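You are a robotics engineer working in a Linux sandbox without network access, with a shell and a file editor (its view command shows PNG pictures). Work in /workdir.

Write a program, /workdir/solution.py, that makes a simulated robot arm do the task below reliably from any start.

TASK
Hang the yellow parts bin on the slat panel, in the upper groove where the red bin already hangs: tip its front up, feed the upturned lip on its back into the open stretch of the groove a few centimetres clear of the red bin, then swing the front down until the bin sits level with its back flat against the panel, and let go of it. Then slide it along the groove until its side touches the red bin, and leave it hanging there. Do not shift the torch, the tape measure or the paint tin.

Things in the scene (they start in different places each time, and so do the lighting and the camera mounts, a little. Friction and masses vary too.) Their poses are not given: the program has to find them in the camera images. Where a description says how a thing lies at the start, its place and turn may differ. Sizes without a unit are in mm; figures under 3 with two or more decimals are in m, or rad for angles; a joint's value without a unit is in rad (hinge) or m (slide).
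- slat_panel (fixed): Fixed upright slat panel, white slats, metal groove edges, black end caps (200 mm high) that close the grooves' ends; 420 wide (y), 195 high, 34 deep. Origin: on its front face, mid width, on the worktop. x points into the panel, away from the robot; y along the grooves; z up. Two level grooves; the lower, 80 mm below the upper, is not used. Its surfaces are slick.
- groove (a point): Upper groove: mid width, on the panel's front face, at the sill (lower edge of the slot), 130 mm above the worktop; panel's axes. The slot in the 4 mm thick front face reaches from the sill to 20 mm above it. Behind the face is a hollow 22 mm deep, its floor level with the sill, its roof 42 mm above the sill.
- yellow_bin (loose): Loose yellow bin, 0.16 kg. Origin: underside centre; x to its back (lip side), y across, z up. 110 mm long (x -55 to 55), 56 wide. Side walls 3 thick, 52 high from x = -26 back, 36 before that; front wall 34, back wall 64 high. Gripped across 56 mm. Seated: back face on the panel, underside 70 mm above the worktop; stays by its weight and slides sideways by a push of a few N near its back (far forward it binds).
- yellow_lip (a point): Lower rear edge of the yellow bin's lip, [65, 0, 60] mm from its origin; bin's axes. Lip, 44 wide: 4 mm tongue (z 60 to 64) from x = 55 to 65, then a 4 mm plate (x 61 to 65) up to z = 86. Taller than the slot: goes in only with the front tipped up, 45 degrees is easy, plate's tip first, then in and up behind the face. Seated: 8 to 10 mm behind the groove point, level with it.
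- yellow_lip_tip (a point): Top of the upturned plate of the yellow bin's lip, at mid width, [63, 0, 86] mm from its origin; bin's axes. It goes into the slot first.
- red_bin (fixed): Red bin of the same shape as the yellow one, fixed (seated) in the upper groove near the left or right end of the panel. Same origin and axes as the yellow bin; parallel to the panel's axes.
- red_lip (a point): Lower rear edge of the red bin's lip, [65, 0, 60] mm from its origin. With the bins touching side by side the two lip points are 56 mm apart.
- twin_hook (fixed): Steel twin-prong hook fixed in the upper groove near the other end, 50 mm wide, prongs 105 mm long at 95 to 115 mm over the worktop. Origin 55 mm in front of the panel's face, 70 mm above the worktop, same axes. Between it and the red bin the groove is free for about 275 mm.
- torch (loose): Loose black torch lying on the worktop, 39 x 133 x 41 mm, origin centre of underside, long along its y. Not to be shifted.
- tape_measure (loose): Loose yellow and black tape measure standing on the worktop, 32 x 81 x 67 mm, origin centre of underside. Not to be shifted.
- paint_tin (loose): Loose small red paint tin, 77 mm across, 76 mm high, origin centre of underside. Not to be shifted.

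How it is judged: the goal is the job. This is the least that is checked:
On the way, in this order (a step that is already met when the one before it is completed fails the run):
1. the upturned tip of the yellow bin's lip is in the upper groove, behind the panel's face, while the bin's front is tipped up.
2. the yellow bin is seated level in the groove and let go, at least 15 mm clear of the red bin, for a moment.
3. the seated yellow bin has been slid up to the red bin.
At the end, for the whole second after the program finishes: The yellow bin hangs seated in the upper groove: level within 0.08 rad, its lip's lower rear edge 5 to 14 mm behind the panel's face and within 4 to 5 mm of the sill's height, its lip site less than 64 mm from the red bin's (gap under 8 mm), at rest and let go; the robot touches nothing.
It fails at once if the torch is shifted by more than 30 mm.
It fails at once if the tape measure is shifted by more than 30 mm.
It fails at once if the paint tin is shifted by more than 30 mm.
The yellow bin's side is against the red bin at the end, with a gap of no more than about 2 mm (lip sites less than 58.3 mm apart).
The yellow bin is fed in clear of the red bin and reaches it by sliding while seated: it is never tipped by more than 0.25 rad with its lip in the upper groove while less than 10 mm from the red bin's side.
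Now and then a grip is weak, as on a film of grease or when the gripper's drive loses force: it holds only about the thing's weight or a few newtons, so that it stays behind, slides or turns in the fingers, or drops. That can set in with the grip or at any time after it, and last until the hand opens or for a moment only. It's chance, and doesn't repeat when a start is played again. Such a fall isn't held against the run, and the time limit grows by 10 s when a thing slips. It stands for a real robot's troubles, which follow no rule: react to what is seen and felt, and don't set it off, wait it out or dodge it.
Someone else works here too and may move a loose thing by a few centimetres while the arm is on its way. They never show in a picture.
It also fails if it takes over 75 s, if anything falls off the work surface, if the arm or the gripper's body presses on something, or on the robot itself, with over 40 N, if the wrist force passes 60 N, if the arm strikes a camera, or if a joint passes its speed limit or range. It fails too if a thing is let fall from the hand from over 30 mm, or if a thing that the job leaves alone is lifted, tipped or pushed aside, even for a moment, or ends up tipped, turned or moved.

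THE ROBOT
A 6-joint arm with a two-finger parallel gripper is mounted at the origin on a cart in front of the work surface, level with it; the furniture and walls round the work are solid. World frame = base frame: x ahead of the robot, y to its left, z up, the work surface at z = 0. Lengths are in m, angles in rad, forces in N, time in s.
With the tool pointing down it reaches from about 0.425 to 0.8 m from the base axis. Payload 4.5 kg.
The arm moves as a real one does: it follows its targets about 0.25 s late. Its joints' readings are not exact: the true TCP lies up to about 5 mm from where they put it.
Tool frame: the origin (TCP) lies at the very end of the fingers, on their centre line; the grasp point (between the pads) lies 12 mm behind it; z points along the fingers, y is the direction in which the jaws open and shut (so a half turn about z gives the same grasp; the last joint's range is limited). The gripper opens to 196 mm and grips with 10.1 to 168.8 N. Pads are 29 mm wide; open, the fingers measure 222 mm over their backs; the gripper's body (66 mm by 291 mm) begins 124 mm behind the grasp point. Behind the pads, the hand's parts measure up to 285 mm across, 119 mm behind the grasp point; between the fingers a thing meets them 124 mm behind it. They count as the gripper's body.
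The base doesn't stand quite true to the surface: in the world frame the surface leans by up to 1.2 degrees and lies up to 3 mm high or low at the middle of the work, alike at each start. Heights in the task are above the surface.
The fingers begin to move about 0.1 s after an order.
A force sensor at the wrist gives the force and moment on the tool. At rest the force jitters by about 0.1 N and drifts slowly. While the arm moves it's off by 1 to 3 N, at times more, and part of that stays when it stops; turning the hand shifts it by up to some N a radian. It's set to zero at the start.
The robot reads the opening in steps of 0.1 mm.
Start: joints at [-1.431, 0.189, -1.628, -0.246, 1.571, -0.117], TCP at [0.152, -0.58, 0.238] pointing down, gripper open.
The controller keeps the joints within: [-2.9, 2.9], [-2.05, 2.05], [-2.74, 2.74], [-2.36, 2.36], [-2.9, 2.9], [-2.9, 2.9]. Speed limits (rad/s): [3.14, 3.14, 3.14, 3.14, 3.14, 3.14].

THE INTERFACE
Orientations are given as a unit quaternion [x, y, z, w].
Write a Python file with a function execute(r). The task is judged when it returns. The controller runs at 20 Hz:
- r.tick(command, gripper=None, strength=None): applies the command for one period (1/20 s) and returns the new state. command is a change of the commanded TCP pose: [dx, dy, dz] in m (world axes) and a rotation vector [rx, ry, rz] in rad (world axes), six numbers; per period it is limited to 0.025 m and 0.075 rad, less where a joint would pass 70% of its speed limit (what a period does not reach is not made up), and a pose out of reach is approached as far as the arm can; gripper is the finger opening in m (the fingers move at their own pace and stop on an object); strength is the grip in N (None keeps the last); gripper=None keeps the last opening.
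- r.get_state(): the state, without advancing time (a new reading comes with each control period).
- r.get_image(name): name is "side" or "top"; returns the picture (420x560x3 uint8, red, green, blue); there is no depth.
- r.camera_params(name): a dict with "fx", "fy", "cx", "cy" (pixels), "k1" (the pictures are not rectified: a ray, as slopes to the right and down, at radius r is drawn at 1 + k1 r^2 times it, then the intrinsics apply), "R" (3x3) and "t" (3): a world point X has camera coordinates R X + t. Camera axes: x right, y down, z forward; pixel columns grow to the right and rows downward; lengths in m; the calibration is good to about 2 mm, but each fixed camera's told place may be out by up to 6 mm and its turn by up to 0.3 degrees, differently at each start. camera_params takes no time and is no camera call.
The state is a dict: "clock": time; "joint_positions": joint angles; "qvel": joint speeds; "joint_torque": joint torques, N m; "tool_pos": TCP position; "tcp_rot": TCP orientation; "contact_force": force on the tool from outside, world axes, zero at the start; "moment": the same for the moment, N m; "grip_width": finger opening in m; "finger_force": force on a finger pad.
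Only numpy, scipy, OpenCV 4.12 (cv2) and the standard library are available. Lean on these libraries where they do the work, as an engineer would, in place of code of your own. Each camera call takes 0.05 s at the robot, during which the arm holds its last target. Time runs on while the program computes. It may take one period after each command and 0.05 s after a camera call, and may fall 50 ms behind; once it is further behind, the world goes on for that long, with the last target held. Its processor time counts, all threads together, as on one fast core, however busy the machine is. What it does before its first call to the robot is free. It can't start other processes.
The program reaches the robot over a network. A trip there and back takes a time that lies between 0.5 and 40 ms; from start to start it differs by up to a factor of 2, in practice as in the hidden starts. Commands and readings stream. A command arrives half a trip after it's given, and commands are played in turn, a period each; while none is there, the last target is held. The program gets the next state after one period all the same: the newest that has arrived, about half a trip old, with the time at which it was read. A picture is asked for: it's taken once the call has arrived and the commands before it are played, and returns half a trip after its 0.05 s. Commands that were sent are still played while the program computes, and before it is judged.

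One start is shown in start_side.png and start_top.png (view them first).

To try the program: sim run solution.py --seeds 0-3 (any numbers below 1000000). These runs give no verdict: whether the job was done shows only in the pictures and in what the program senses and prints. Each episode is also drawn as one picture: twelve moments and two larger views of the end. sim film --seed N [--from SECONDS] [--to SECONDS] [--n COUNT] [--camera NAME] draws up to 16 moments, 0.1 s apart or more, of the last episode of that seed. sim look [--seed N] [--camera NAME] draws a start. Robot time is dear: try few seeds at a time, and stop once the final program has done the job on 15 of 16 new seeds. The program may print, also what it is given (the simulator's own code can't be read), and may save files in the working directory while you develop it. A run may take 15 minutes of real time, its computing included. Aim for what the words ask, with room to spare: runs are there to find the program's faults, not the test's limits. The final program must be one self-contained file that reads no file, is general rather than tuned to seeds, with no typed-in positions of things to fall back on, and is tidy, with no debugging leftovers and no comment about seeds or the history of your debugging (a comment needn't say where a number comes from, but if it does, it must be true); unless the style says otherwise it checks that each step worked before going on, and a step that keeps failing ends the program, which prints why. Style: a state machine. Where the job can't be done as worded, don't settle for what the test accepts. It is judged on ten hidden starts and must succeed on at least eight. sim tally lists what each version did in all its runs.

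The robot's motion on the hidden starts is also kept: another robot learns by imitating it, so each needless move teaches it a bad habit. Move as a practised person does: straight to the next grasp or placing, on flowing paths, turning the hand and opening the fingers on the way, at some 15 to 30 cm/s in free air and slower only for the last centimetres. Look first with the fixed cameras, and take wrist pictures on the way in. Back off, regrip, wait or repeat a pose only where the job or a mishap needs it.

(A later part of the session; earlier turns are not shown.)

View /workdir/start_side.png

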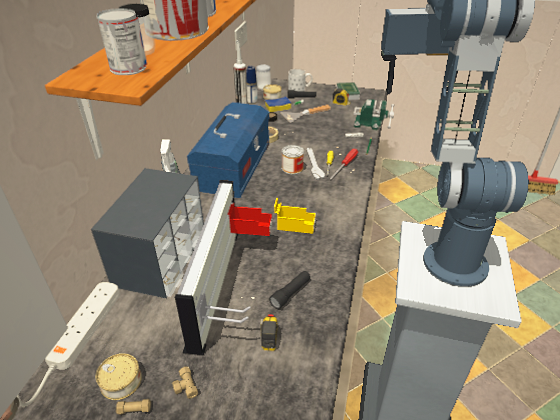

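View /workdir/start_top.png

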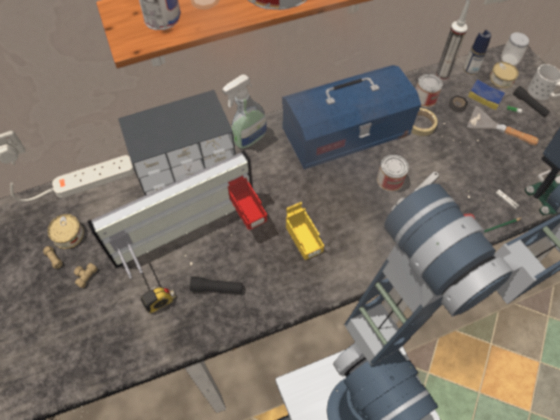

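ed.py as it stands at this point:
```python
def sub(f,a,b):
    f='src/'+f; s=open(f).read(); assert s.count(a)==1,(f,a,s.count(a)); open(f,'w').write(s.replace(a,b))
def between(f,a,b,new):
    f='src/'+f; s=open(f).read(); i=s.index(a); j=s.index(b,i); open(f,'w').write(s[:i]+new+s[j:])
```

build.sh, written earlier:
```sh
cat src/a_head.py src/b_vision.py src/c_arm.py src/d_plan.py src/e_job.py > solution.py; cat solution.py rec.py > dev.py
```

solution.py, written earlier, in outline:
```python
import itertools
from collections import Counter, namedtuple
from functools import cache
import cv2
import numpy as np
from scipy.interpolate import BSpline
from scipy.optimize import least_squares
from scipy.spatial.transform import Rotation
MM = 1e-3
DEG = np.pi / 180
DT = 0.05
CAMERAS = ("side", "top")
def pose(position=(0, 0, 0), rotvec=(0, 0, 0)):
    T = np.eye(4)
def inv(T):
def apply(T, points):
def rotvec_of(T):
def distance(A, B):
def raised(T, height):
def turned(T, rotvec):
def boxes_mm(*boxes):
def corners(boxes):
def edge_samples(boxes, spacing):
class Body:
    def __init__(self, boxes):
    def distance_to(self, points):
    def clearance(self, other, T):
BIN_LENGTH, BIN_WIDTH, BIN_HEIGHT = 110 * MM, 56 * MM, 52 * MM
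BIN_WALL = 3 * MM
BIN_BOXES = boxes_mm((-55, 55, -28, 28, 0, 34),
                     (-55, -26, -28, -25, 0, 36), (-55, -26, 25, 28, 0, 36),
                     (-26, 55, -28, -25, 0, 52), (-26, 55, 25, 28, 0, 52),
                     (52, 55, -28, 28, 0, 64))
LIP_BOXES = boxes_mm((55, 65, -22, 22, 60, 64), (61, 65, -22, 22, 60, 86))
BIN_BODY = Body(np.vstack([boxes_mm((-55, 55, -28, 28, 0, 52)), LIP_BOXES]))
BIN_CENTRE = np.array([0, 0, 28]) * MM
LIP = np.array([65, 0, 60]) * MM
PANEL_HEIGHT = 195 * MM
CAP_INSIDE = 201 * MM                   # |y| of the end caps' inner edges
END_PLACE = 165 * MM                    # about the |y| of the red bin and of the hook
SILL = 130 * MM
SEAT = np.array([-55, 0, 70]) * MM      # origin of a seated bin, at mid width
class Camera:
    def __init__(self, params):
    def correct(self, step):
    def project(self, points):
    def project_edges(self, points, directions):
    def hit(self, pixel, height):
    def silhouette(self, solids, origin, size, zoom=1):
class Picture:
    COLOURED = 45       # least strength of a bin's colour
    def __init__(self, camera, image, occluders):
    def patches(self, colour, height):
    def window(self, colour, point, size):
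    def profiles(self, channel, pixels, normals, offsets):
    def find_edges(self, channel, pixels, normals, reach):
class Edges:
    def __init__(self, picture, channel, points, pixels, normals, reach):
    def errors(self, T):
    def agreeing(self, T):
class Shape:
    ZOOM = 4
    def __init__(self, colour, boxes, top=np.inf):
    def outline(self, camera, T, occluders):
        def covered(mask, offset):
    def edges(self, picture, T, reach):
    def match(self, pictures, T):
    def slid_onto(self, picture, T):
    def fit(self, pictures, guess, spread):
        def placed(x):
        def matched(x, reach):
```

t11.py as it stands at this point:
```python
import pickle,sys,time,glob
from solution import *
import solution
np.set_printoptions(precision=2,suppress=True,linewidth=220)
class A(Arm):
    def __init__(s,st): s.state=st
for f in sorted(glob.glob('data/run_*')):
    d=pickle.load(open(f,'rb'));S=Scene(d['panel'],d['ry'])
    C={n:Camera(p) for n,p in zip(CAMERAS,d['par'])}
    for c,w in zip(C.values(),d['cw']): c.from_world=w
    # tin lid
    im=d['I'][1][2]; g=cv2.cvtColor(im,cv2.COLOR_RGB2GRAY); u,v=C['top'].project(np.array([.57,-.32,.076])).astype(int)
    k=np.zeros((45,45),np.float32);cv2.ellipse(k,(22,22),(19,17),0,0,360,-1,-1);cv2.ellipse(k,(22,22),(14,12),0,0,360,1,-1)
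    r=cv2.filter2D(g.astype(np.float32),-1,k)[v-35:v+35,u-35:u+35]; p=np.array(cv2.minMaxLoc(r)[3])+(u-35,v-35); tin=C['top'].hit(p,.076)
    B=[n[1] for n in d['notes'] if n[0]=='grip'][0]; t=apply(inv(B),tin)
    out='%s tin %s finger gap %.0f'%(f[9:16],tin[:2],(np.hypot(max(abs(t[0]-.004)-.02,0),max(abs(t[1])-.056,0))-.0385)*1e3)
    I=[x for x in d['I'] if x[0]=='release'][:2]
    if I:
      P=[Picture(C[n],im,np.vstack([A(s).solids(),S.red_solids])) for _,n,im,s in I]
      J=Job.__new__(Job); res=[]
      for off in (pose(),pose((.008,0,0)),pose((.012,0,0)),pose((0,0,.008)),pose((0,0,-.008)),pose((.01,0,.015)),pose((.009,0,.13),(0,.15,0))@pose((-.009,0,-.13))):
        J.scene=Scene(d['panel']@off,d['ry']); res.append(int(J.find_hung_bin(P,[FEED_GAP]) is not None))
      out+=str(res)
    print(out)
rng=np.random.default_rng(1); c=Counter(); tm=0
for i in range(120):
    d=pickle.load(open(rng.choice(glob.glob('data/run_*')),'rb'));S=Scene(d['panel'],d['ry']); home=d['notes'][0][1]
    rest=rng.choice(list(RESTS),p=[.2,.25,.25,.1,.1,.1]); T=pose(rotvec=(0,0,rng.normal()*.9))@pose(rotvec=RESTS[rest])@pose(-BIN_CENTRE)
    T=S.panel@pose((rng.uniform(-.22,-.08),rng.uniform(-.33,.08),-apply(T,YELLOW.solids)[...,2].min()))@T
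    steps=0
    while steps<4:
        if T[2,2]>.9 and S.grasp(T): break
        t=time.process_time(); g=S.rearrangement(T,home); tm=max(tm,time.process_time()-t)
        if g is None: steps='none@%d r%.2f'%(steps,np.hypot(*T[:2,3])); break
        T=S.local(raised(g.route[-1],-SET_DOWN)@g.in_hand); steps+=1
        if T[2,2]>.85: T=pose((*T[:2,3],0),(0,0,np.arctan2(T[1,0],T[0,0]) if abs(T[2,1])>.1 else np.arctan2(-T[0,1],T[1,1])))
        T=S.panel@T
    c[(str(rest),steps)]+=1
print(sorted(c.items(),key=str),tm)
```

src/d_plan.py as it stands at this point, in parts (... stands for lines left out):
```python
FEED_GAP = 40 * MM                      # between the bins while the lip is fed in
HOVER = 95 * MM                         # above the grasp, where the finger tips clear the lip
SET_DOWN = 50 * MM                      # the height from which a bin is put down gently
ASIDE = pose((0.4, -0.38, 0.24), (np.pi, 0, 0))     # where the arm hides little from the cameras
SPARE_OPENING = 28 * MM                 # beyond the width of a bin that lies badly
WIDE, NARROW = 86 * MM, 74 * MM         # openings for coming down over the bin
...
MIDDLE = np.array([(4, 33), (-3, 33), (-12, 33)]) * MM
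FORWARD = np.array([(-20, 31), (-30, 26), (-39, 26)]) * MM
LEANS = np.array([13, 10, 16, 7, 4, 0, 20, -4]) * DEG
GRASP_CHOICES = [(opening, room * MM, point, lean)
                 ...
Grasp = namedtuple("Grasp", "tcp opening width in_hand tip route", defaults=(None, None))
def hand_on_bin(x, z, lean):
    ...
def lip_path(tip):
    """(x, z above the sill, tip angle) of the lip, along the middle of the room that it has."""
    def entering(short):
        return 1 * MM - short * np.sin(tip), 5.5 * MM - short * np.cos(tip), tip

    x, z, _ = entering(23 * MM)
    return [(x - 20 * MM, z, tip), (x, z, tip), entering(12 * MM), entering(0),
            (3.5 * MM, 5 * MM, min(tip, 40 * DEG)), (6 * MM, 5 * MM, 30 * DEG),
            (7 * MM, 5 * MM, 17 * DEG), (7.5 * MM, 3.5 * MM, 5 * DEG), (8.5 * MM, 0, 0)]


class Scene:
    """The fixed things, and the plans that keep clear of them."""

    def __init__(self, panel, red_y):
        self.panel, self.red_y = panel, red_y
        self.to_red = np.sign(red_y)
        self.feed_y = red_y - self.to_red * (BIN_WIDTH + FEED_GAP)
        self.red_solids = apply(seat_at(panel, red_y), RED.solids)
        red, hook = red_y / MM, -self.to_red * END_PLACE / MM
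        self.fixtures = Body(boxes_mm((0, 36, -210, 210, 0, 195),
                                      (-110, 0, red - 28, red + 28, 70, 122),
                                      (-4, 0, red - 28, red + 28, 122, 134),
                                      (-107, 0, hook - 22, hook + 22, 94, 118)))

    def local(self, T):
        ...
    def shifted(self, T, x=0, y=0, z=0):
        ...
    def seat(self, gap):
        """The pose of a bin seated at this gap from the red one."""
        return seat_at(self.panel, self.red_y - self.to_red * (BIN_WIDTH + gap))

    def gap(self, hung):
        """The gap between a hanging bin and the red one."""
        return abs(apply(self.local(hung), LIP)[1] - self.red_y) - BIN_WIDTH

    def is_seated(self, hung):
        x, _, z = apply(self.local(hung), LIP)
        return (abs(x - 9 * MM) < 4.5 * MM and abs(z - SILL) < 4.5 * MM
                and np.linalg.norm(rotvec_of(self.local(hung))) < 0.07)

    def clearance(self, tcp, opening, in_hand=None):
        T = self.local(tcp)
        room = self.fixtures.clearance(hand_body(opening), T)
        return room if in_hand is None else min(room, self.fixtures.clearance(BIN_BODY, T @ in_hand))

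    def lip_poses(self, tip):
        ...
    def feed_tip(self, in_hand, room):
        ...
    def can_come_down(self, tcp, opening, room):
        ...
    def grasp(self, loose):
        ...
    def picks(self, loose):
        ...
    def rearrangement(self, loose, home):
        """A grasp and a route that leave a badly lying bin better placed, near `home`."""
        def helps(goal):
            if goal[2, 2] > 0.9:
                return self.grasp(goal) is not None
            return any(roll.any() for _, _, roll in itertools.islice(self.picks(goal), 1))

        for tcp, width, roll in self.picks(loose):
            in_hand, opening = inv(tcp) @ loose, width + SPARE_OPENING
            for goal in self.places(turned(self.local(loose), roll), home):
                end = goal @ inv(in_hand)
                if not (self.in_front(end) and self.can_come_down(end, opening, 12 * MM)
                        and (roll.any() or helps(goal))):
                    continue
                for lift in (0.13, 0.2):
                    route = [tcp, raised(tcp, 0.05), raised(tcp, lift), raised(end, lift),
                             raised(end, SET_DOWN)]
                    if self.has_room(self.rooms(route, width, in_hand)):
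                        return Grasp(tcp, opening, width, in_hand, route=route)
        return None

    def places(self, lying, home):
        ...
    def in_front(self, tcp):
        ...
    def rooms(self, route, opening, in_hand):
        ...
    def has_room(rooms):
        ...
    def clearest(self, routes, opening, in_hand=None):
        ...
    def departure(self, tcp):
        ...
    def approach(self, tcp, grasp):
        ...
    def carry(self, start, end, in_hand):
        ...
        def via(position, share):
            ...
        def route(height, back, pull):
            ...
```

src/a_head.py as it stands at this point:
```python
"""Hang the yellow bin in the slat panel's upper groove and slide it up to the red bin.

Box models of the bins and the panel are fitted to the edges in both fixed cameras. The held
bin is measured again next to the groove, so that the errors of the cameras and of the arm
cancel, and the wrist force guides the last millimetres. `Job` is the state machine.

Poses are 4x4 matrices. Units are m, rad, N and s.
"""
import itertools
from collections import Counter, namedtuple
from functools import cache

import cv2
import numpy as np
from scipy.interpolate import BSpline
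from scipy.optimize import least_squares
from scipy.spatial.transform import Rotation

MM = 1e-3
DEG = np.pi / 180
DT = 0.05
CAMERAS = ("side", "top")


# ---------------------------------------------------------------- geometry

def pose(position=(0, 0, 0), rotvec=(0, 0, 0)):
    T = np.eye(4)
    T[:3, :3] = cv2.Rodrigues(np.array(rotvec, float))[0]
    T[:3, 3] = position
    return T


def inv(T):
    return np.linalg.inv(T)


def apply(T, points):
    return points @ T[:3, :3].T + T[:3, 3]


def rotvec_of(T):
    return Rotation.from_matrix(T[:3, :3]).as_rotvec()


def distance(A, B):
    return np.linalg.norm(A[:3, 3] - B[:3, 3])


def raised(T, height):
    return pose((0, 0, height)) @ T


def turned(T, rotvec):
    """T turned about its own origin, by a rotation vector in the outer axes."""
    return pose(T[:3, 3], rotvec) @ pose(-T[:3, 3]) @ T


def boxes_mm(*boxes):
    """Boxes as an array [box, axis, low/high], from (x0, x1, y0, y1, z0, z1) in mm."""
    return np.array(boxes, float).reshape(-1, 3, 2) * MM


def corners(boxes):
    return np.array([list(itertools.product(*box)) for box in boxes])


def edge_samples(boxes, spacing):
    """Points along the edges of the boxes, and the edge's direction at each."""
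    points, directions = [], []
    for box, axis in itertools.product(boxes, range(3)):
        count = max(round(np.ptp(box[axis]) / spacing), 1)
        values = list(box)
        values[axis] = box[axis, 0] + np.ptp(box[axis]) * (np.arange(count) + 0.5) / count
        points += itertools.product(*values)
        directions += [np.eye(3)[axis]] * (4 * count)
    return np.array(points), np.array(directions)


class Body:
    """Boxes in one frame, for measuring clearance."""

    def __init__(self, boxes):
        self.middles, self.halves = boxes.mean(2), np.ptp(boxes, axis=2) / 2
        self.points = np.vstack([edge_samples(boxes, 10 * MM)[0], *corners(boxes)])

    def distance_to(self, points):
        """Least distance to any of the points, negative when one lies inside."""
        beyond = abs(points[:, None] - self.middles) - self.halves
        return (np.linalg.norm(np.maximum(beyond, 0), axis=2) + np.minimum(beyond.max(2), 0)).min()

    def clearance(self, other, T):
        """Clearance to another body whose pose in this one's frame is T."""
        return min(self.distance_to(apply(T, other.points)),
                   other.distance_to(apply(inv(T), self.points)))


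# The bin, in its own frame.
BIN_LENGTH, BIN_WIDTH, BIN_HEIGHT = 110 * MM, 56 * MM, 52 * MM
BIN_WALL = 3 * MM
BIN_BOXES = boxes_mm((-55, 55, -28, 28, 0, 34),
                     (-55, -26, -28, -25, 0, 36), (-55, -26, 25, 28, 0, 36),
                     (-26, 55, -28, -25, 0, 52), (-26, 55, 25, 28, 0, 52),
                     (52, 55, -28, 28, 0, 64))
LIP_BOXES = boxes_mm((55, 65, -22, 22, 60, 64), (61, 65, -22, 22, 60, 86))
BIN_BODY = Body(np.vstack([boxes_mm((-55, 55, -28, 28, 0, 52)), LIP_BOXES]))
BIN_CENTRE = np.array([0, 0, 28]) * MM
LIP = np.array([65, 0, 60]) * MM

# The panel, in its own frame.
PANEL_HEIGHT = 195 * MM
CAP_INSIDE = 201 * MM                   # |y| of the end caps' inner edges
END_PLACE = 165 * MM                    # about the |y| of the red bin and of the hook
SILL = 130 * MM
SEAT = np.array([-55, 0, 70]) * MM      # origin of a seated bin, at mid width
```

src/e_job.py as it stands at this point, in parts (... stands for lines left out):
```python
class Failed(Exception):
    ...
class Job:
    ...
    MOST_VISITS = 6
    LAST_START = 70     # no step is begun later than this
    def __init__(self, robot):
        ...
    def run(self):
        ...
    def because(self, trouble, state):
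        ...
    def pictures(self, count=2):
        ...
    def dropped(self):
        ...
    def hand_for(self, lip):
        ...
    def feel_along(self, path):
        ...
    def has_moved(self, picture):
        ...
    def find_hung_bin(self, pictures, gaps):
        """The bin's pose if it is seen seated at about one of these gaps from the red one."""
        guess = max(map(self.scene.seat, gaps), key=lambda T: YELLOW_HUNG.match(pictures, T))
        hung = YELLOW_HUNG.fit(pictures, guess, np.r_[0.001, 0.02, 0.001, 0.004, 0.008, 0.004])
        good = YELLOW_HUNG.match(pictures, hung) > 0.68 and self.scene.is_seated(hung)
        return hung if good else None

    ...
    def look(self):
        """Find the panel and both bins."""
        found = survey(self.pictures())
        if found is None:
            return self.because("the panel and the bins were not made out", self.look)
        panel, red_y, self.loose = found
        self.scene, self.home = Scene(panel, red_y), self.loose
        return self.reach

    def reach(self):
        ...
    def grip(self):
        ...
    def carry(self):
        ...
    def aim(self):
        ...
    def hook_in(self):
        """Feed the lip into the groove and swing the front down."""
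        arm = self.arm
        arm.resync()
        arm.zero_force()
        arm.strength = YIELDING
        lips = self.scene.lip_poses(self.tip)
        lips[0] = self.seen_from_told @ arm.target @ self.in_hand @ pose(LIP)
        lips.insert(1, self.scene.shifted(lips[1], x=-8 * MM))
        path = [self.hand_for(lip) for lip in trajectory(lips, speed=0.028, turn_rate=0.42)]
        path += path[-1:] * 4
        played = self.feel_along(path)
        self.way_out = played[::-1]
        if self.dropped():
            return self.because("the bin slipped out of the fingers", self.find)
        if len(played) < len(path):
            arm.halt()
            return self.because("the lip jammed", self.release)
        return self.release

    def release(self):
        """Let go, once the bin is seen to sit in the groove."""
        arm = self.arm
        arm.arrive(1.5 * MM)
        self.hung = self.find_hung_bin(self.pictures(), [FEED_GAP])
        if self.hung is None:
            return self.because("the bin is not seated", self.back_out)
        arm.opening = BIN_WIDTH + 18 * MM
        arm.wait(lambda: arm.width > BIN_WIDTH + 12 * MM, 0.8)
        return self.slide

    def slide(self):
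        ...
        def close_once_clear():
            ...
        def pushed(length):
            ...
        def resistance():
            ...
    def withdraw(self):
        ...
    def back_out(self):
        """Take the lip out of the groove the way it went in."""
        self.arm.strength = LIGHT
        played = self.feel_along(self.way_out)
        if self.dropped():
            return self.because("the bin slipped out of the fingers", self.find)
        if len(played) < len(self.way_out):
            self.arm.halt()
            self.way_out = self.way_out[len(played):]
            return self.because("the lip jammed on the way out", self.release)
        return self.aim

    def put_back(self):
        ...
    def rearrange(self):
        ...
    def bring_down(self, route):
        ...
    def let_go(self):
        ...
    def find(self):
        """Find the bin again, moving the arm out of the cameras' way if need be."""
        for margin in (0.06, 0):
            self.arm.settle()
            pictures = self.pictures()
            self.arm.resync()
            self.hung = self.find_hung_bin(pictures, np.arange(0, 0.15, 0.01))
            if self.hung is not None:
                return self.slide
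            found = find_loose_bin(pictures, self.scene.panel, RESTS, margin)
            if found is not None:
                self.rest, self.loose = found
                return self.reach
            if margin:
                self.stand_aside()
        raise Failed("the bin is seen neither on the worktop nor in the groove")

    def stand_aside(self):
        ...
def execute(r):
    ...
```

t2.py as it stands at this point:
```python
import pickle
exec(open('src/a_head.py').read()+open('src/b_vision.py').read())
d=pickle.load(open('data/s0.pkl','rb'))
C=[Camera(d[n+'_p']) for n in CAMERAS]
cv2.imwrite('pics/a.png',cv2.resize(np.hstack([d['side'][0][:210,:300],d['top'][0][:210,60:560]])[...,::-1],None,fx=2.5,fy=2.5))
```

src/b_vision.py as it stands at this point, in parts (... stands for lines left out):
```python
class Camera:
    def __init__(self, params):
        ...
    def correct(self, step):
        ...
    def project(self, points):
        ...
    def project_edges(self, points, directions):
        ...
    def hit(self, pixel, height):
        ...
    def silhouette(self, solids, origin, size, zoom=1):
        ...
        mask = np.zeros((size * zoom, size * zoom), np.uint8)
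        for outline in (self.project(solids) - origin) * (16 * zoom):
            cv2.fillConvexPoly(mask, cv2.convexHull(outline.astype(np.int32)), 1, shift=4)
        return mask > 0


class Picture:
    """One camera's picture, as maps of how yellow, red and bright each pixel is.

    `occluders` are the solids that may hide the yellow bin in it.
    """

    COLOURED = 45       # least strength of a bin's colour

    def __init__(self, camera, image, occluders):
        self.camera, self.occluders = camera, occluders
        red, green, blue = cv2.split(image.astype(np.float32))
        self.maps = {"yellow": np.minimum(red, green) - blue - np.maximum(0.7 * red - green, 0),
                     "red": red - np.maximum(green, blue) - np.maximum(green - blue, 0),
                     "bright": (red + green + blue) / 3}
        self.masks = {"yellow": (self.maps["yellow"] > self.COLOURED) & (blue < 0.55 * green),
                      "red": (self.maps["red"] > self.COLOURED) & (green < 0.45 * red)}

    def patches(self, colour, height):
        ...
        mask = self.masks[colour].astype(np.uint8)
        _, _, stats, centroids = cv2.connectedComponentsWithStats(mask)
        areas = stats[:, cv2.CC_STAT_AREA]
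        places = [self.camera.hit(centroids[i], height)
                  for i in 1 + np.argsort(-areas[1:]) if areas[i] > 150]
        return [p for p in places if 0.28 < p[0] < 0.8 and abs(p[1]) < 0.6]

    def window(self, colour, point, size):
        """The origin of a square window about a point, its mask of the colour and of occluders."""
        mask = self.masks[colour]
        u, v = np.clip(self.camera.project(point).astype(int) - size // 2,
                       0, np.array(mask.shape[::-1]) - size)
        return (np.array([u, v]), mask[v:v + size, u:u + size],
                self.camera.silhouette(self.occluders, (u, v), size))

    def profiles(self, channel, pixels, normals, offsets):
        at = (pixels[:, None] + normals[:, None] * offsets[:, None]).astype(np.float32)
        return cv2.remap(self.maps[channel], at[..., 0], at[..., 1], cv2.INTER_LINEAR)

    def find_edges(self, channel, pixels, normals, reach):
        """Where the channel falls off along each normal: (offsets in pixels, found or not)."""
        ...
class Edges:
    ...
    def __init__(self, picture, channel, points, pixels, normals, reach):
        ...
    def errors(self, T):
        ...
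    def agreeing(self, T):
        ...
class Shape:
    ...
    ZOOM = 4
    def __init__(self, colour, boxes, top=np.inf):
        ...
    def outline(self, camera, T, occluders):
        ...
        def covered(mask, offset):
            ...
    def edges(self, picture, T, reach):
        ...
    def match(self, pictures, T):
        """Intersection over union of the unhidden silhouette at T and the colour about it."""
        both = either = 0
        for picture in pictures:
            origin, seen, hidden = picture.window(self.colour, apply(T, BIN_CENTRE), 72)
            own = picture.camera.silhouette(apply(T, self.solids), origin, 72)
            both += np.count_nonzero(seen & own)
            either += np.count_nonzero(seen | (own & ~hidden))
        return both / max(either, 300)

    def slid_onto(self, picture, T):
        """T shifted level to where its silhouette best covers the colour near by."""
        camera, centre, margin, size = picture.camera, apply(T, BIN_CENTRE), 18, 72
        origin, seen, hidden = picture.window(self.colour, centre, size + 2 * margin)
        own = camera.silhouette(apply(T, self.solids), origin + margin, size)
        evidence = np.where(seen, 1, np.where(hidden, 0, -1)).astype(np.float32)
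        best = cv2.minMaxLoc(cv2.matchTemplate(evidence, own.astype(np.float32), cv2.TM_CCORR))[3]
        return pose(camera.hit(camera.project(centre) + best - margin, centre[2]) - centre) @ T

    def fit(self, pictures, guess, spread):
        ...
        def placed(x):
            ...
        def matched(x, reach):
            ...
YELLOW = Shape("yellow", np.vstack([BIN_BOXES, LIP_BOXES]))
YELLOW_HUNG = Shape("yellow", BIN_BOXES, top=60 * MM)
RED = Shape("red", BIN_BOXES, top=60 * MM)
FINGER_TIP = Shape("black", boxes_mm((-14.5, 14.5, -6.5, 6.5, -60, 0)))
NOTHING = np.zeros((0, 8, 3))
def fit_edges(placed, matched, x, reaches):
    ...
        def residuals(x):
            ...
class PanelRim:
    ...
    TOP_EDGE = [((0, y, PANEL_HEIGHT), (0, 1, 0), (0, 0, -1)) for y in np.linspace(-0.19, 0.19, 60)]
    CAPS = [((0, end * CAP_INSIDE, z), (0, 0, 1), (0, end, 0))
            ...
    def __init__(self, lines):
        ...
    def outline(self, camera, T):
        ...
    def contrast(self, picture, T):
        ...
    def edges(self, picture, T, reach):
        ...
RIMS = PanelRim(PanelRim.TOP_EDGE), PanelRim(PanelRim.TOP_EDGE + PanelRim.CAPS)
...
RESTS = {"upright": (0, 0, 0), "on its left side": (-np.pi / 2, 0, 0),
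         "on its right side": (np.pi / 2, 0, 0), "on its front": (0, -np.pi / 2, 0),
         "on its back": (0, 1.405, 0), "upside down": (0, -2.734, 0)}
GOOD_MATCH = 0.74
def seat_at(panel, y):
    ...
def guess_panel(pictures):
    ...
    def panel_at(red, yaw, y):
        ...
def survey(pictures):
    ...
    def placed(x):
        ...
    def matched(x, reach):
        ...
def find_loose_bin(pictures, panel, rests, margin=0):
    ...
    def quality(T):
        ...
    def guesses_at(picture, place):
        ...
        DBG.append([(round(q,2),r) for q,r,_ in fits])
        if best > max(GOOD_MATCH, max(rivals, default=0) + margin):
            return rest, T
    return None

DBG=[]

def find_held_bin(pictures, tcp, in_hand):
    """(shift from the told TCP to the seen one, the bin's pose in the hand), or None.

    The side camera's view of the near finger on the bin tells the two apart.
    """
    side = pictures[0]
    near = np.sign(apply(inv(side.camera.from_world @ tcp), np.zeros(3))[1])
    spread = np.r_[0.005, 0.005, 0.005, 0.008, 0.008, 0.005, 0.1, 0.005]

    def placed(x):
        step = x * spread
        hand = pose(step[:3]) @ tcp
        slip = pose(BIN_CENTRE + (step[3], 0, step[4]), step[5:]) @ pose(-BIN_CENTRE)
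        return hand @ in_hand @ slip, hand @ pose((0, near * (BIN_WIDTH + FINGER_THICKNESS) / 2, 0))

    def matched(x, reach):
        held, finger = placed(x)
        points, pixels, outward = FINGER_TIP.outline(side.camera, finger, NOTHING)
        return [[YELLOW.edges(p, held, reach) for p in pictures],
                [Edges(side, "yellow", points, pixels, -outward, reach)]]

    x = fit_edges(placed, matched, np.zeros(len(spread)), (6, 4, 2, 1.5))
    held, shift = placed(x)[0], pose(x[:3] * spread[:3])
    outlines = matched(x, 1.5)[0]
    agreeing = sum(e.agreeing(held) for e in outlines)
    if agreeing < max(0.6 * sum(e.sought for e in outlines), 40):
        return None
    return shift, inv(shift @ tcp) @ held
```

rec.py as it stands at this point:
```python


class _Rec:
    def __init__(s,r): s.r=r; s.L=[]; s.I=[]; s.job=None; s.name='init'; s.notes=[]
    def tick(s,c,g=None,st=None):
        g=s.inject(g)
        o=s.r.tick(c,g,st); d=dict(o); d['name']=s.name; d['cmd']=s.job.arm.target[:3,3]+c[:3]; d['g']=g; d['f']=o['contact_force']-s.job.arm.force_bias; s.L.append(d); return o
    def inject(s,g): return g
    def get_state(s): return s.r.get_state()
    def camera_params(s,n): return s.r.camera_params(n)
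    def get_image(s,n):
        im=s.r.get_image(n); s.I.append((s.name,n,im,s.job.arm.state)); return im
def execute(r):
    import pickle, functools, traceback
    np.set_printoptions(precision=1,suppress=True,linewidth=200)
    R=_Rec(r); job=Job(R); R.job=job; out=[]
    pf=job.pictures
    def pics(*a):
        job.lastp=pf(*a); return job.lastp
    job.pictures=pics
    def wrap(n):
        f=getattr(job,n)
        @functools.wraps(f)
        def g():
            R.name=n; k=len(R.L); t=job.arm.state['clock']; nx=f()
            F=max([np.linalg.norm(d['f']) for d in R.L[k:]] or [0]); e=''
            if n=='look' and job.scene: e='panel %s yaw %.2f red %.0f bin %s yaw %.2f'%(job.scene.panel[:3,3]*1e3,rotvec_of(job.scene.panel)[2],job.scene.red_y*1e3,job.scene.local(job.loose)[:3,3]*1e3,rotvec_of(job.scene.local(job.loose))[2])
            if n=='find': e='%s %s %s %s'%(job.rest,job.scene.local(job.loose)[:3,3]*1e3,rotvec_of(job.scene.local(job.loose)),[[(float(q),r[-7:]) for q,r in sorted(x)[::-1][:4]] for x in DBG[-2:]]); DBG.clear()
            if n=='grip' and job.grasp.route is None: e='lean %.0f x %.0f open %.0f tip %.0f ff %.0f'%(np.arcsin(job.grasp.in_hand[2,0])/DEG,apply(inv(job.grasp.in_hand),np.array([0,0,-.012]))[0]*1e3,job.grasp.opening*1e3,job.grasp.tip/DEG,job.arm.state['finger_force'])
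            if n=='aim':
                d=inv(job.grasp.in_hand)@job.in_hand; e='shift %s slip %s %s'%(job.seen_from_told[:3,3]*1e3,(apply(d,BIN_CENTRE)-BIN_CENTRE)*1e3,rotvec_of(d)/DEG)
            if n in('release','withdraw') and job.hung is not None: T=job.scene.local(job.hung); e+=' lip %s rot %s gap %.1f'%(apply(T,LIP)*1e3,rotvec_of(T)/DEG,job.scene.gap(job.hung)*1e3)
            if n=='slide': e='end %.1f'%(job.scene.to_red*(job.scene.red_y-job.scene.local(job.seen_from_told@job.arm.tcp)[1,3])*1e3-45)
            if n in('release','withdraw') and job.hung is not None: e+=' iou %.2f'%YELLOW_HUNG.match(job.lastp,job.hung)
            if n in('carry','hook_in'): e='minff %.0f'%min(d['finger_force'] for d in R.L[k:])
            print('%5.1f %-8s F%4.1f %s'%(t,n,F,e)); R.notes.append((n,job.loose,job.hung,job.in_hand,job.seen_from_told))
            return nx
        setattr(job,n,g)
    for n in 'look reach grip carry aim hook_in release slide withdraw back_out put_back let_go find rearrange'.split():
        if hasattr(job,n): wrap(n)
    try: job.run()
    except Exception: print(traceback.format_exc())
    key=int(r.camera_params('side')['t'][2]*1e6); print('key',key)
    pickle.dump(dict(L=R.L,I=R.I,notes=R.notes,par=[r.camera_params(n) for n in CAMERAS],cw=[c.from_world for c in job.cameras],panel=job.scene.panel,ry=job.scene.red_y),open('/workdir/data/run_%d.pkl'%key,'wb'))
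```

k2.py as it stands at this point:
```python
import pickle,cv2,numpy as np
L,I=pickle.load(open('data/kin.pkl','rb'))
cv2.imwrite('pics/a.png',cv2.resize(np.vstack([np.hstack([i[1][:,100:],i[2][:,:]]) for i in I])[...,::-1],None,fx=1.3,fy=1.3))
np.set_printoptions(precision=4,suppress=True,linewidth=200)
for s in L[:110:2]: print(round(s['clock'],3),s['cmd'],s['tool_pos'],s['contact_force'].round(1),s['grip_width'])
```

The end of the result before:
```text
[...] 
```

```bash
cd /workdir; cat > t12.py <<'E'
import pickle,sys,time,glob
from solution import *
np.set_printoptions(precision=0,suppress=True,linewidth=250)
class A(Arm):
    def __init__(s,st): s.state=st
for f in sorted(glob.glob('data/run_*')):
  d=pickle.load(open(f,'rb'));S0=Scene(d['panel'],d['ry'])
  C={n:Camera(p) for n,p in zip(CAMERAS,d['par'])}
  for c,w in zip(C.values(),d['cw']): c.from_world=w
  for st,gap in (('release',.04),('withdraw',0)):
    I=[x for x in d['I'] if x[0]==st][:2]
    if not I: continue
    P=[Picture(C[n],im,np.vstack([A(s).solids(),S0.red_solids])) for _,n,im,s in I]; out=''
    for off in (pose(),pose((.009,0,0)),pose((0,0,.008)),pose((0,0,-.008)),pose((.009,0,.13),(0,.15,0))@pose((-.009,0,-.13))):
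        S=Scene(d['panel']@off,d['ry'])
        H=YELLOW_HUNG.fit(P,S.seat(gap),np.r_[.003,.02,.003,.004,.02,.004]); E=[YELLOW_HUNG.edges(p,H,1.5) for p in P]
        l=apply(S.local(H),LIP)*1e3
        out+=' | %d x%4.1f z%4.1f p%4.1f i%.2f a%.2f'%(S.is_seated(H),l[0],l[2]-130,rotvec_of(S.local(H))[1]/DEG,YELLOW_HUNG.match(P,H),sum(e.agreeing(H) for e in E)/sum(e.sought for e in E))
        if off[0,3]==0 and off[2,3]==0: out+=' g%4.1f n%s'%(S.gap(H)*1e3,[e.sought for e in E])
    print(f[9:16],st[0],out)
E
OMP_NUM_THREADS=1 python3 t12.py
```

```text
1271331 r  | 1 x 7.8 z 4.0 p-0.1 i0.85 a0.92 g40.6 n[112, 68] | 0 x-0.6 z 3.7 p 0.0 i0.85 a0.93 | 1 x 7.5 z-3.4 p-0.1 i0.85 a0.92 | 0 x 8.0 z11.3 p-0.0 i0.85 a0.92 | 1 x12.2 z-2.6 p-1.5 i0.84 a0.69
1271331 w  | 1 x 7.8 z 1.0 p-0.6 i0.87 a0.92 g 1.7 n[114, 139] | 0 x-0.8 z 0.8 p-0.5 i0.88 a0.92 | 0 x 7.7 z-6.5 p-0.6 i0.88 a0.92 | 0 x 8.0 z 8.5 p-0.6 i0.87 a0.91 | 0 x11.2 z-4.7 p-1.1 i0.86 a0.70
1277104 r  | 1 x 9.8 z 0.1 p-0.3 i0.83 a0.74 g42.8 n[92, 54] | 0 x 1.4 z-0.4 p-0.1 i0.83 a0.74 | 0 x 9.2 z-5.8 p-0.7 i0.83 a0.76 | 0 x10.3 z 6.2 p 0.2 i0.83 a0.75 | 0 x14.3 z-2.7 p-0.7 i0.78 a0.47
1277104 w  | 1 x10.2 z-0.5 p-0.7 i0.89 a0.70 g-0.3 n[74, 63] | 0 x 4.2 z-1.5 p-0.6 i0.91 a0.65 | 0 x 9.8 z-7.2 p-0.7 i0.88 a0.61 | 0 x10.7 z 5.8 p-0.7 i0.89 a0.73 | 0 x15.9 z-2.7 p-0.1 i0.87 a0.39
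1277347 r  | 1 x 8.3 z 3.0 p 0.1 i0.86 a0.95 g39.8 n[102, 84] | 0 x-0.1 z 2.7 p 0.2 i0.86 a0.96 | 1 x 8.1 z-4.5 p 0.0 i0.86 a0.95 | 0 x 8.4 z10.5 p 0.1 i0.85 a0.96 | 1 x12.8 z-2.2 p-1.4 i0.85 a0.70
1277347 w  | 1 x 7.7 z 1.8 p-0.8 i0.88 a0.96 g 1.8 n[115, 145] | 0 x-1.0 z 1.7 p-0.7 i0.88 a0.96 | 0 x 7.6 z-5.7 p-0.8 i0.89 a0.96 | 0 x 7.8 z 9.5 p-0.9 i0.88 a0.97 | 1 x11.2 z-4.3 p-1.3 i0.87 a0.68
1287957 r  | 1 x 8.2 z-0.8 p 0.0 i0.86 a0.98 g40.5 n[110, 127] | 0 x-0.4 z-1.1 p 0.1 i0.86 a0.99 | 0 x 8.0 z-7.9 p-0.2 i0.87 a0.99 | 0 x 8.5 z 6.2 p 0.3 i0.86 a0.98 | 0 x12.6 z-8.3 p-1.6 i0.85 a0.82
1287957 w  | 1 x10.0 z-2.4 p-0.5 i0.88 a0.93 g 1.2 n[65, 47] | 0 x14.6 z-1.1 p-0.3 i0.89 a0.63 | 0 x 9.8 z-9.4 p-0.3 i0.88 a0.89 | 1 x10.4 z 4.3 p-0.4 i0.87 a0.95 | 0 x11.1 z-5.3 p-0.1 i0.83 a0.48
1290924 r  | 1 x 8.5 z 2.1 p 0.5 i0.84 a0.92 g39.3 n[84, 83] | 1 x12.7 z 3.2 p 0.2 i0.86 a0.66 | 1 x 8.1 z-4.4 p 0.0 i0.84 a0.92 | 0 x 9.2 z 8.5 p 1.0 i0.84 a0.94 | 0 x13.6 z-6.9 p-1.2 i0.84 a0.87
1290924 w  | 1 x 9.9 z-2.0 p-0.4 i0.86 a0.92 g 0.9 n[68, 59] | 1 x13.1 z-0.9 p-0.1 i0.90 a0.57 | 0 x 9.9 z-8.9 p-0.3 i0.86 a0.89 | 0 x10.4 z 4.6 p-0.3 i0.86 a0.90 | 0 x19.4 z 3.4 p 0.4 i0.85 a0.53
1291607 r  | 1 x 8.8 z 2.0 p 0.3 i0.87 a0.89 g40.1 n[113, 50] | 0 x 0.4 z 1.6 p 0.4 i0.88 a0.91 | 0 x 8.6 z-5.3 p 0.3 i0.87 a0.92 | 0 x 9.0 z 9.2 p 0.3 i0.86 a0.89 | 1 x12.4 z-2.2 p-1.4 i0.86 a0.70
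1291607 w  | 1 x 8.6 z-0.0 p-0.8 i0.90 a0.87 g 1.2 n[121, 135] | 0 x 0.1 z-0.2 p-0.8 i0.90 a0.87 | 0 x 8.6 z-7.5 p-0.8 i0.90 a0.89 | 0 x 8.8 z 7.3 p-0.8 i0.90 a0.87 | 0 x12.5 z-4.6 p-1.1 i0.90 a0.61
1293064 r  | 1 x 8.1 z 2.3 p 0.4 i0.86 a1.00 g40.1 n[99, 70] | 0 x-0.3 z 2.0 p 0.5 i0.86 a1.00 | 0 x 7.9 z-5.1 p 0.4 i0.86 a1.00 | 0 x 8.3 z 9.7 p 0.4 i0.86 a1.00 | 0 x12.2 z-4.5 p-1.7 i0.85 a0.77
1293064 w  | 1 x 7.6 z 1.1 p-0.8 i0.88 a1.00 g 1.3 n[111, 144] | 0 x-1.0 z 1.0 p-0.8 i0.88 a0.99 | 0 x 7.5 z-6.4 p-0.8 i0.88 a1.00 | 0 x 7.8 z 8.6 p-0.8 i0.88 a0.99 | 0 x10.3 z-5.3 p-1.2 i0.86 a0.78
1296736 r  | 1 x 9.6 z 1.0 p 0.2 i0.85 a0.94 g41.7 n[83, 98] | 1 x11.9 z 1.5 p-0.1 i0.88 a0.73 | 0 x 9.1 z-5.4 p-0.2 i0.85 a0.94 | 0 x10.2 z 7.2 p 0.7 i0.85 a0.94 | 0 x14.5 z-7.4 p-1.1 i0.85 a0.83
1296736 w  | 1 x 9.8 z-0.4 p-0.3 i0.88 a0.87 g-0.4 n[61, 65] | 0 x 1.9 z-0.8 p-0.3 i0.89 a0.85 | 0 x 9.7 z-7.3 p-0.2 i0.87 a0.82 | 0 x10.3 z 6.3 p-0.3 i0.88 a0.87 | 0 x16.3 z-0.7 p 0.1 i0.87 a0.45
1296875 r  | 1 x 8.0 z 4.1 p-0.4 i0.87 a0.91 g41.2 n[126, 45] | 0 x-0.5 z 3.8 p-0.3 i0.87 a0.90 | 1 x 7.8 z-3.1 p-0.3 i0.87 a0.91 | 0 x 8.3 z11.1 p-0.3 i0.87 a0.89 | 1 x12.3 z-2.1 p-1.6 i0.85 a0.69
1296875 w  | 1 x 8.3 z 0.8 p-1.1 i0.88 a0.91 g 0.9 n[123, 121] | 0 x-0.3 z 0.5 p-1.0 i0.89 a0.91 | 0 x 8.1 z-6.6 p-1.1 i0.88 a0.89 | 0 x 8.5 z 8.1 p-1.0 i0.89 a0.91 | 0 x11.9 z-4.8 p-1.7 i0.88 a0.68
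1299105 r  | 1 x 9.3 z 0.1 p-0.6 i0.84 a0.96 g39.8 n[114, 91] | 0 x 0.8 z-0.1 p-0.5 i0.85 a0.95 | 0 x 9.2 z-7.4 p-0.6 i0.85 a0.95 | 0 x 9.3 z 7.5 p-0.6 i0.84 a0.95 | 0 x14.8 z-5.4 p-1.4 i0.84 a0.69
1299105 w  | 1 x 8.3 z 1.2 p-0.6 i0.88 a0.96 g 1.7 n[112, 216] | 0 x-0.4 z 1.2 p-0.6 i0.88 a0.96 | 0 x 8.2 z-6.4 p-0.5 i0.89 a0.96 | 0 x 8.4 z 8.8 p-0.5 i0.88 a0.96 | 0 x11.6 z-4.9 p-1.0 i0.87 a0.81
1304338 r  | 1 x 9.3 z 2.8 p-0.2 i0.88 a0.83 g40.1 n[103, 70] | 0 x 0.8 z 2.4 p-0.1 i0.88 a0.83 | 1 x 8.9 z-3.6 p-0.7 i0.89 a0.84 | 0 x 9.7 z 9.0 p 0.2 i0.88 a0.84 | 0 x13.8 z-5.9 p-1.4 i0.87 a0.62
1304338 w  | 1 x10.8 z-2.6 p-0.7 i0.88 a0.79 g 1.4 n[73, 63] | 1 x 4.9 z-3.1 p-0.7 i0.90 a0.71 | 0 x10.5 z-9.1 p-0.6 i0.88 a0.80 | 1 x11.1 z 4.4 p-0.7 i0.88 a0.78 | 0 x16.3 z-4.6 p-0.3 i0.86 a0.48
1304666 r  | 0 x15.6 z 2.2 p-0.1 i0.86 a0.45 g41.4 n[31, 29] | 1 x 9.5 z 1.6 p 0.3 i0.84 a0.43 | 0 x15.6 z 1.6 p-0.2 i0.81 a0.52 | 0 x15.8 z 0.9 p-0.2 i0.79 a0.43 | 0 x18.0 z 5.0 p 0.2 i0.79 a0.50
1304666 w  | 1 x10.4 z-2.4 p-0.4 i0.89 a0.79 g 1.4 n[55, 31] | 0 x 2.8 z-2.4 p-0.6 i0.90 a0.59 | 0 x10.0 z-6.4 p-0.8 i0.89 a0.54 | 1 x10.9 z 3.2 p-0.1 i0.88 a0.80 | 0 x17.5 z 4.3 p 0.1 i0.89 a0.45
1307730 r  | 1 x 9.0 z 2.0 p 0.5 i0.85 a0.93 g40.0 n[88, 80] | 0 x 0.8 z 1.7 p 0.7 i0.86 a0.95 | 0 x 8.8 z-5.2 p 0.4 i0.85 a0.93 | 0 x 9.2 z 9.3 p 0.5 i0.84 a0.93 | 0 x13.5 z-5.0 p-1.5 i0.84 a0.78
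1307730 w  | 1 x 8.3 z 0.6 p-0.7 i0.87 a0.93 g 1.2 n[112, 144] | 0 x-0.3 z 0.4 p-0.7 i0.88 a0.94 | 0 x 8.1 z-6.8 p-0.8 i0.88 a0.92 | 0 x 8.5 z 8.0 p-0.7 i0.87 a0.94 | 0 x11.3 z-5.8 p-1.1 i0.86 a0.73
1307761 r  | 1 x 8.9 z 2.1 p 0.2 i0.88 a0.93 g39.5 n[96, 66] | 0 x 0.8 z 1.7 p 0.3 i0.88 a0.88 | 0 x 8.6 z-5.0 p 0.1 i0.87 a0.92 | 0 x 9.3 z 9.0 p 0.3 i0.88 a0.94 | 0 x14.2 z-4.9 p-1.2 i0.86 a0.66
1307761 w  | 1 x 8.2 z 0.8 p-0.7 i0.90 a0.92 g 1.5 n[116, 141] | 0 x-0.4 z 0.7 p-0.7 i0.90 a0.92 | 0 x 8.1 z-6.7 p-0.7 i0.90 a0.92 | 0 x 8.4 z 8.3 p-0.7 i0.89 a0.92 | 1 x12.4 z-4.2 p-1.2 i0.89 a0.70
1308117 r  | 1 x 9.8 z 2.7 p 0.1 i0.86 a0.77 g39.2 n[77, 73] | 0 x 1.9 z 2.3 p 0.3 i0.87 a0.77 | 1 x 9.3 z-3.2 p-0.4 i0.87 a0.80 | 0 x10.5 z 8.1 p 0.5 i0.86 a0.78 | 0 x15.1 z-6.2 p-1.4 i0.85 a0.73
1308117 w  | 1 x 9.8 z-0.5 p-1.1 i0.91 a0.77 g 0.1 n[63, 42] | 0 x 1.7 z-1.1 p-1.1 i0.92 a0.73 | 1 x 9.2 z-2.8 p-0.8 i0.91 a0.56 | 0 x10.3 z 5.8 p-1.0 i0.91 a0.75 | 0 x17.0 z 3.9 p 0.0 i0.89 a0.50
1310496 r  | 1 x 8.0 z 3.7 p-0.1 i0.87 a0.98 g40.5 n[116, 64] | 0 x-0.6 z 3.4 p-0.0 i0.88 a0.95 | 1 x 7.8 z-3.7 p-0.1 i0.87 a0.96 | 0 x 8.2 z11.1 p-0.1 i0.87 a0.98 | 1 x11.9 z-3.2 p-1.7 i0.87 a0.73
1310496 w  | 1 x 8.4 z 0.8 p-0.7 i0.89 a0.95 g 1.2 n[112, 141] | 0 x-0.3 z 0.6 p-0.7 i0.89 a0.94 | 0 x 8.2 z-6.8 p-0.7 i0.89 a0.93 | 0 x 8.5 z 8.3 p-0.7 i0.88 a0.97 | 0 x10.8 z-5.2 p-1.2 i0.87 a0.67
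1318413 r  | 1 x 8.1 z 3.4 p-0.3 i0.87 a0.84 g41.1 n[157, 46] | 0 x-0.6 z 3.1 p-0.3 i0.87 a0.84 | 1 x 8.0 z-3.9 p-0.2 i0.87 a0.82 | 0 x 8.2 z10.4 p-0.4 i0.87 a0.85 | 1 x11.8 z-1.2 p-2.0 i0.86 a0.55
1318413 w  | 1 x 8.7 z 0.4 p-1.2 i0.91 a0.92 g 0.7 n[135, 121] | 0 x-0.0 z 0.2 p-1.1 i0.91 a0.92 | 0 x 8.6 z-7.0 p-1.1 i0.92 a0.91 | 0 x 8.8 z 7.8 p-1.1 i0.91 a0.93 | 0 x12.3 z-5.2 p-2.4 i0.90 a0.69
```

```bash
cd /workdir; python3 - <<'E'
from ed import *
between('d_plan.py','    def is_seated','    def clearance','')
sub('d_plan.py','(8.5 * MM, 0, 0)]','(8.5 * MM, 0.5 * MM, 0)]')
sub('e_job.py','''        good = YELLOW_HUNG.match(pictures, hung) > 0.68 and self.scene.is_seated(hung)
        return hung if good else None''','''        return hung if YELLOW_HUNG.match(pictures, hung) > GOOD_MATCH else None''')
between('e_job.py','    def release','        arm.opening = BIN_WIDTH + 18','''    def seat(self):
        """See that the bin is level at the groove, and lower it until the sill carries it."""
        arm = self.arm
        self.hung = self.find_hung_bin(self.pictures(), [FEED_GAP])
        if self.hung is None:
            return self.because("the bin is not level at the groove", self.back_out)
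        start, unloaded = arm.target, arm.force[2]
        if arm.follow((raised(start, -depth) for depth in np.arange(0.5, 10, 0.45) * MM),
                      lambda: arm.force[2] > unloaded + 2.5):
            return self.because("no sill is felt under the lip", self.back_out)
        arm.step(arm.tcp)
        return self.release

    def release(self):
        arm = self.arm
''')
sub('e_job.py','''        arm.wait(lambda: arm.width > BIN_WIDTH + 12 * MM, 0.8)
''','''        if not arm.wait(lambda: arm.width > BIN_WIDTH + 12 * MM, 0.8):
            return self.because("the fingers do not open", self.release)
''')
sub('e_job.py','''"the lip jammed", self.release)
        return self.release''','''"the lip jammed", self.seat)
        return self.seat''')
sub('e_job.py','on the way out", self.release)','on the way out", self.seat)')
sub('d_plan.py','''        for tcp, width, roll in self.picks(loose):
''','''        by_roll = itertools.groupby(self.picks(loose), key=lambda pick: pick[2].any())
        for tcp, width, roll in itertools.chain(*(list(picks)[:3] for _, picks in by_roll)):
''')
sub('b_vision.py','def find_held_bin','''def find_tin(picture, panel, near):
    """The centre of the paint tin's pale lid if it is seen within 0.2 m of `near`, else None."""
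    camera, size = picture.camera, 150
    origin, blue, hidden = picture.window(picture.maps["pale"], near + (0, 0, TIN_HEIGHT), size)
    hidden |= camera.silhouette(apply(panel, corners(PANEL_BOX)), origin, size)
    disc = cv2.getStructuringElement(cv2.MORPH_ELLIPSE, (17, 17))
    inside = cv2.erode(cv2.blur(np.where(hidden, 0, blue), (3, 3)), disc, borderValue=0)
    worktop = np.median(blue[~hidden])
    DBG.append((inside.max()/worktop,0))
    if inside.max() < 1.4 * worktop:
        return None
    v, u = np.nonzero(inside > (2 * inside.max() + worktop) / 3)
    return camera.hit(origin + (np.median(u), np.median(v)), TIN_HEIGHT)


def find_held_bin'''.replace('blue','pale'))
between('b_vision.py','    def window','    def profiles','''    def window(self, layer, point, size):
        """A square window about a point: its origin, its part of the layer, its hidden pixels."""
        u, v = np.clip(self.camera.project(point).astype(int) - size // 2,
                       0, np.array(layer.shape[::-1]) - size)
        return (np.array([u, v]), layer[v:v + size, u:u + size],
                self.camera.silhouette(self.occluders, (u, v), size))

''')
sub('b_vision.py','picture.window(self.colour, apply(T, BIN_CENTRE), 72)','picture.window(picture.masks[self.colour],\n                                                  apply(T, BIN_CENTRE), 72)')
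sub('b_vision.py','picture.window(self.colour, centre,','picture.window(picture.masks[self.colour], centre,')
sub('b_vision.py','''"bright": (red + green + blue) / 3}''','''"bright": (red + green + blue) / 3,
                     "pale": np.minimum(np.minimum(red, green), blue)}''')
sub('b_vision.py','how yellow, red and bright','how yellow, red, bright and pale')
sub('a_head.py','CAP_INSIDE =','PANEL_BOX = boxes_mm((0, 36, -210, 210, 0, 195))\nCAP_INSIDE =')
sub('a_head.py','''at mid width
''','''at mid width

# The paint tin, as boxes about its axis.
TIN_HEIGHT = 76 * MM
TIN_BOXES = boxes_mm((-39, 39, -14, 14, 0, 76), (-31, 31, -31, 31, 0, 76), (-14, 14, -39, 39, 0, 76))
''')
sub('d_plan.py','def __init__(self, panel, red_y):','def __init__(self, panel, red_y, tin):')
sub('d_plan.py','"""The fixed things, and','"""The things that stay where they are, and')
between('d_plan.py','        self.fixtures = Body','\n    def local','''        boxes = [PANEL_BOX, boxes_mm((-110, 0, red - 28, red + 28, 70, 122),
                                     (-4, 0, red - 28, red + 28, 122, 134),
                                     (-107, 0, hook - 22, hook + 22, 94, 118))]
        if tin is not None:
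            boxes.append(TIN_BOXES + (apply(inv(panel), tin) * (1, 1, 0))[:, None])
        self.obstacles = Body(np.vstack(boxes))
''')
s=open('src/d_plan.py').read().replace('self.fixtures','self.obstacles'); open('src/d_plan.py','w').write(s)
between('e_job.py','        found = survey(self.pictures())','        return self.reach','''        pictures = self.pictures()
        found = survey(pictures)
        if found is None:
            return self.because("the panel and the bins were not made out", self.look)
        panel, red_y, self.loose = found
        self.scene = Scene(panel, red_y, find_tin(pictures[1], panel, self.loose[:3, 3]))
        self.home = self.loose
''')
s=open('rec.py').read()
s=s.replace("hook_in release","hook_in seat release").replace("in('release','withdraw')","in('seat','withdraw')")
open('rec.py','w').write(s)
E
sh build.sh
cat > t13.py <<'E'
import pickle,sys,time,glob
from solution import *
np.set_printoptions(precision=2,suppress=True,linewidth=220)
class A(Arm):
    def __init__(s,st): s.state=st
T=[]
for f in sorted(glob.glob('data/run_*')):
    d=pickle.load(open(f,'rb'))
    C={n:Camera(p) for n,p in zip(CAMERAS,d['par'])}
    for c,w in zip(C.values(),d['cw']): c.from_world=w
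    _,n,im,s=d['I'][1]; P=Picture(C[n],im,A(s).solids()); B=d['notes'][0][1]
    tin=find_tin(P,d['panel'],B[:3,3]); r=DBG[-1][0]
    im=cv2.resize(im[...,::-1],None,fx=2,fy=2)
    if tin is not None:
        a=np.linspace(0,6.3,20); cv2.polylines(im,[(C[n].project(tin+.0385*np.c_[np.cos(a),np.sin(a),0*a])*2).astype(np.int32)],True,(0,255,0))
    t=im[240:560,540:900].copy(); cv2.putText(t,'%.2f'%r,(5,25),0,1,(0,255,0),2); T.append(t)
cv2.imwrite('pics/a.png',np.vstack([np.hstack(T[i:i+6]) for i in range(0,18,6)]))
E
python3 t13.py
```

View /workdir/pics/a.png

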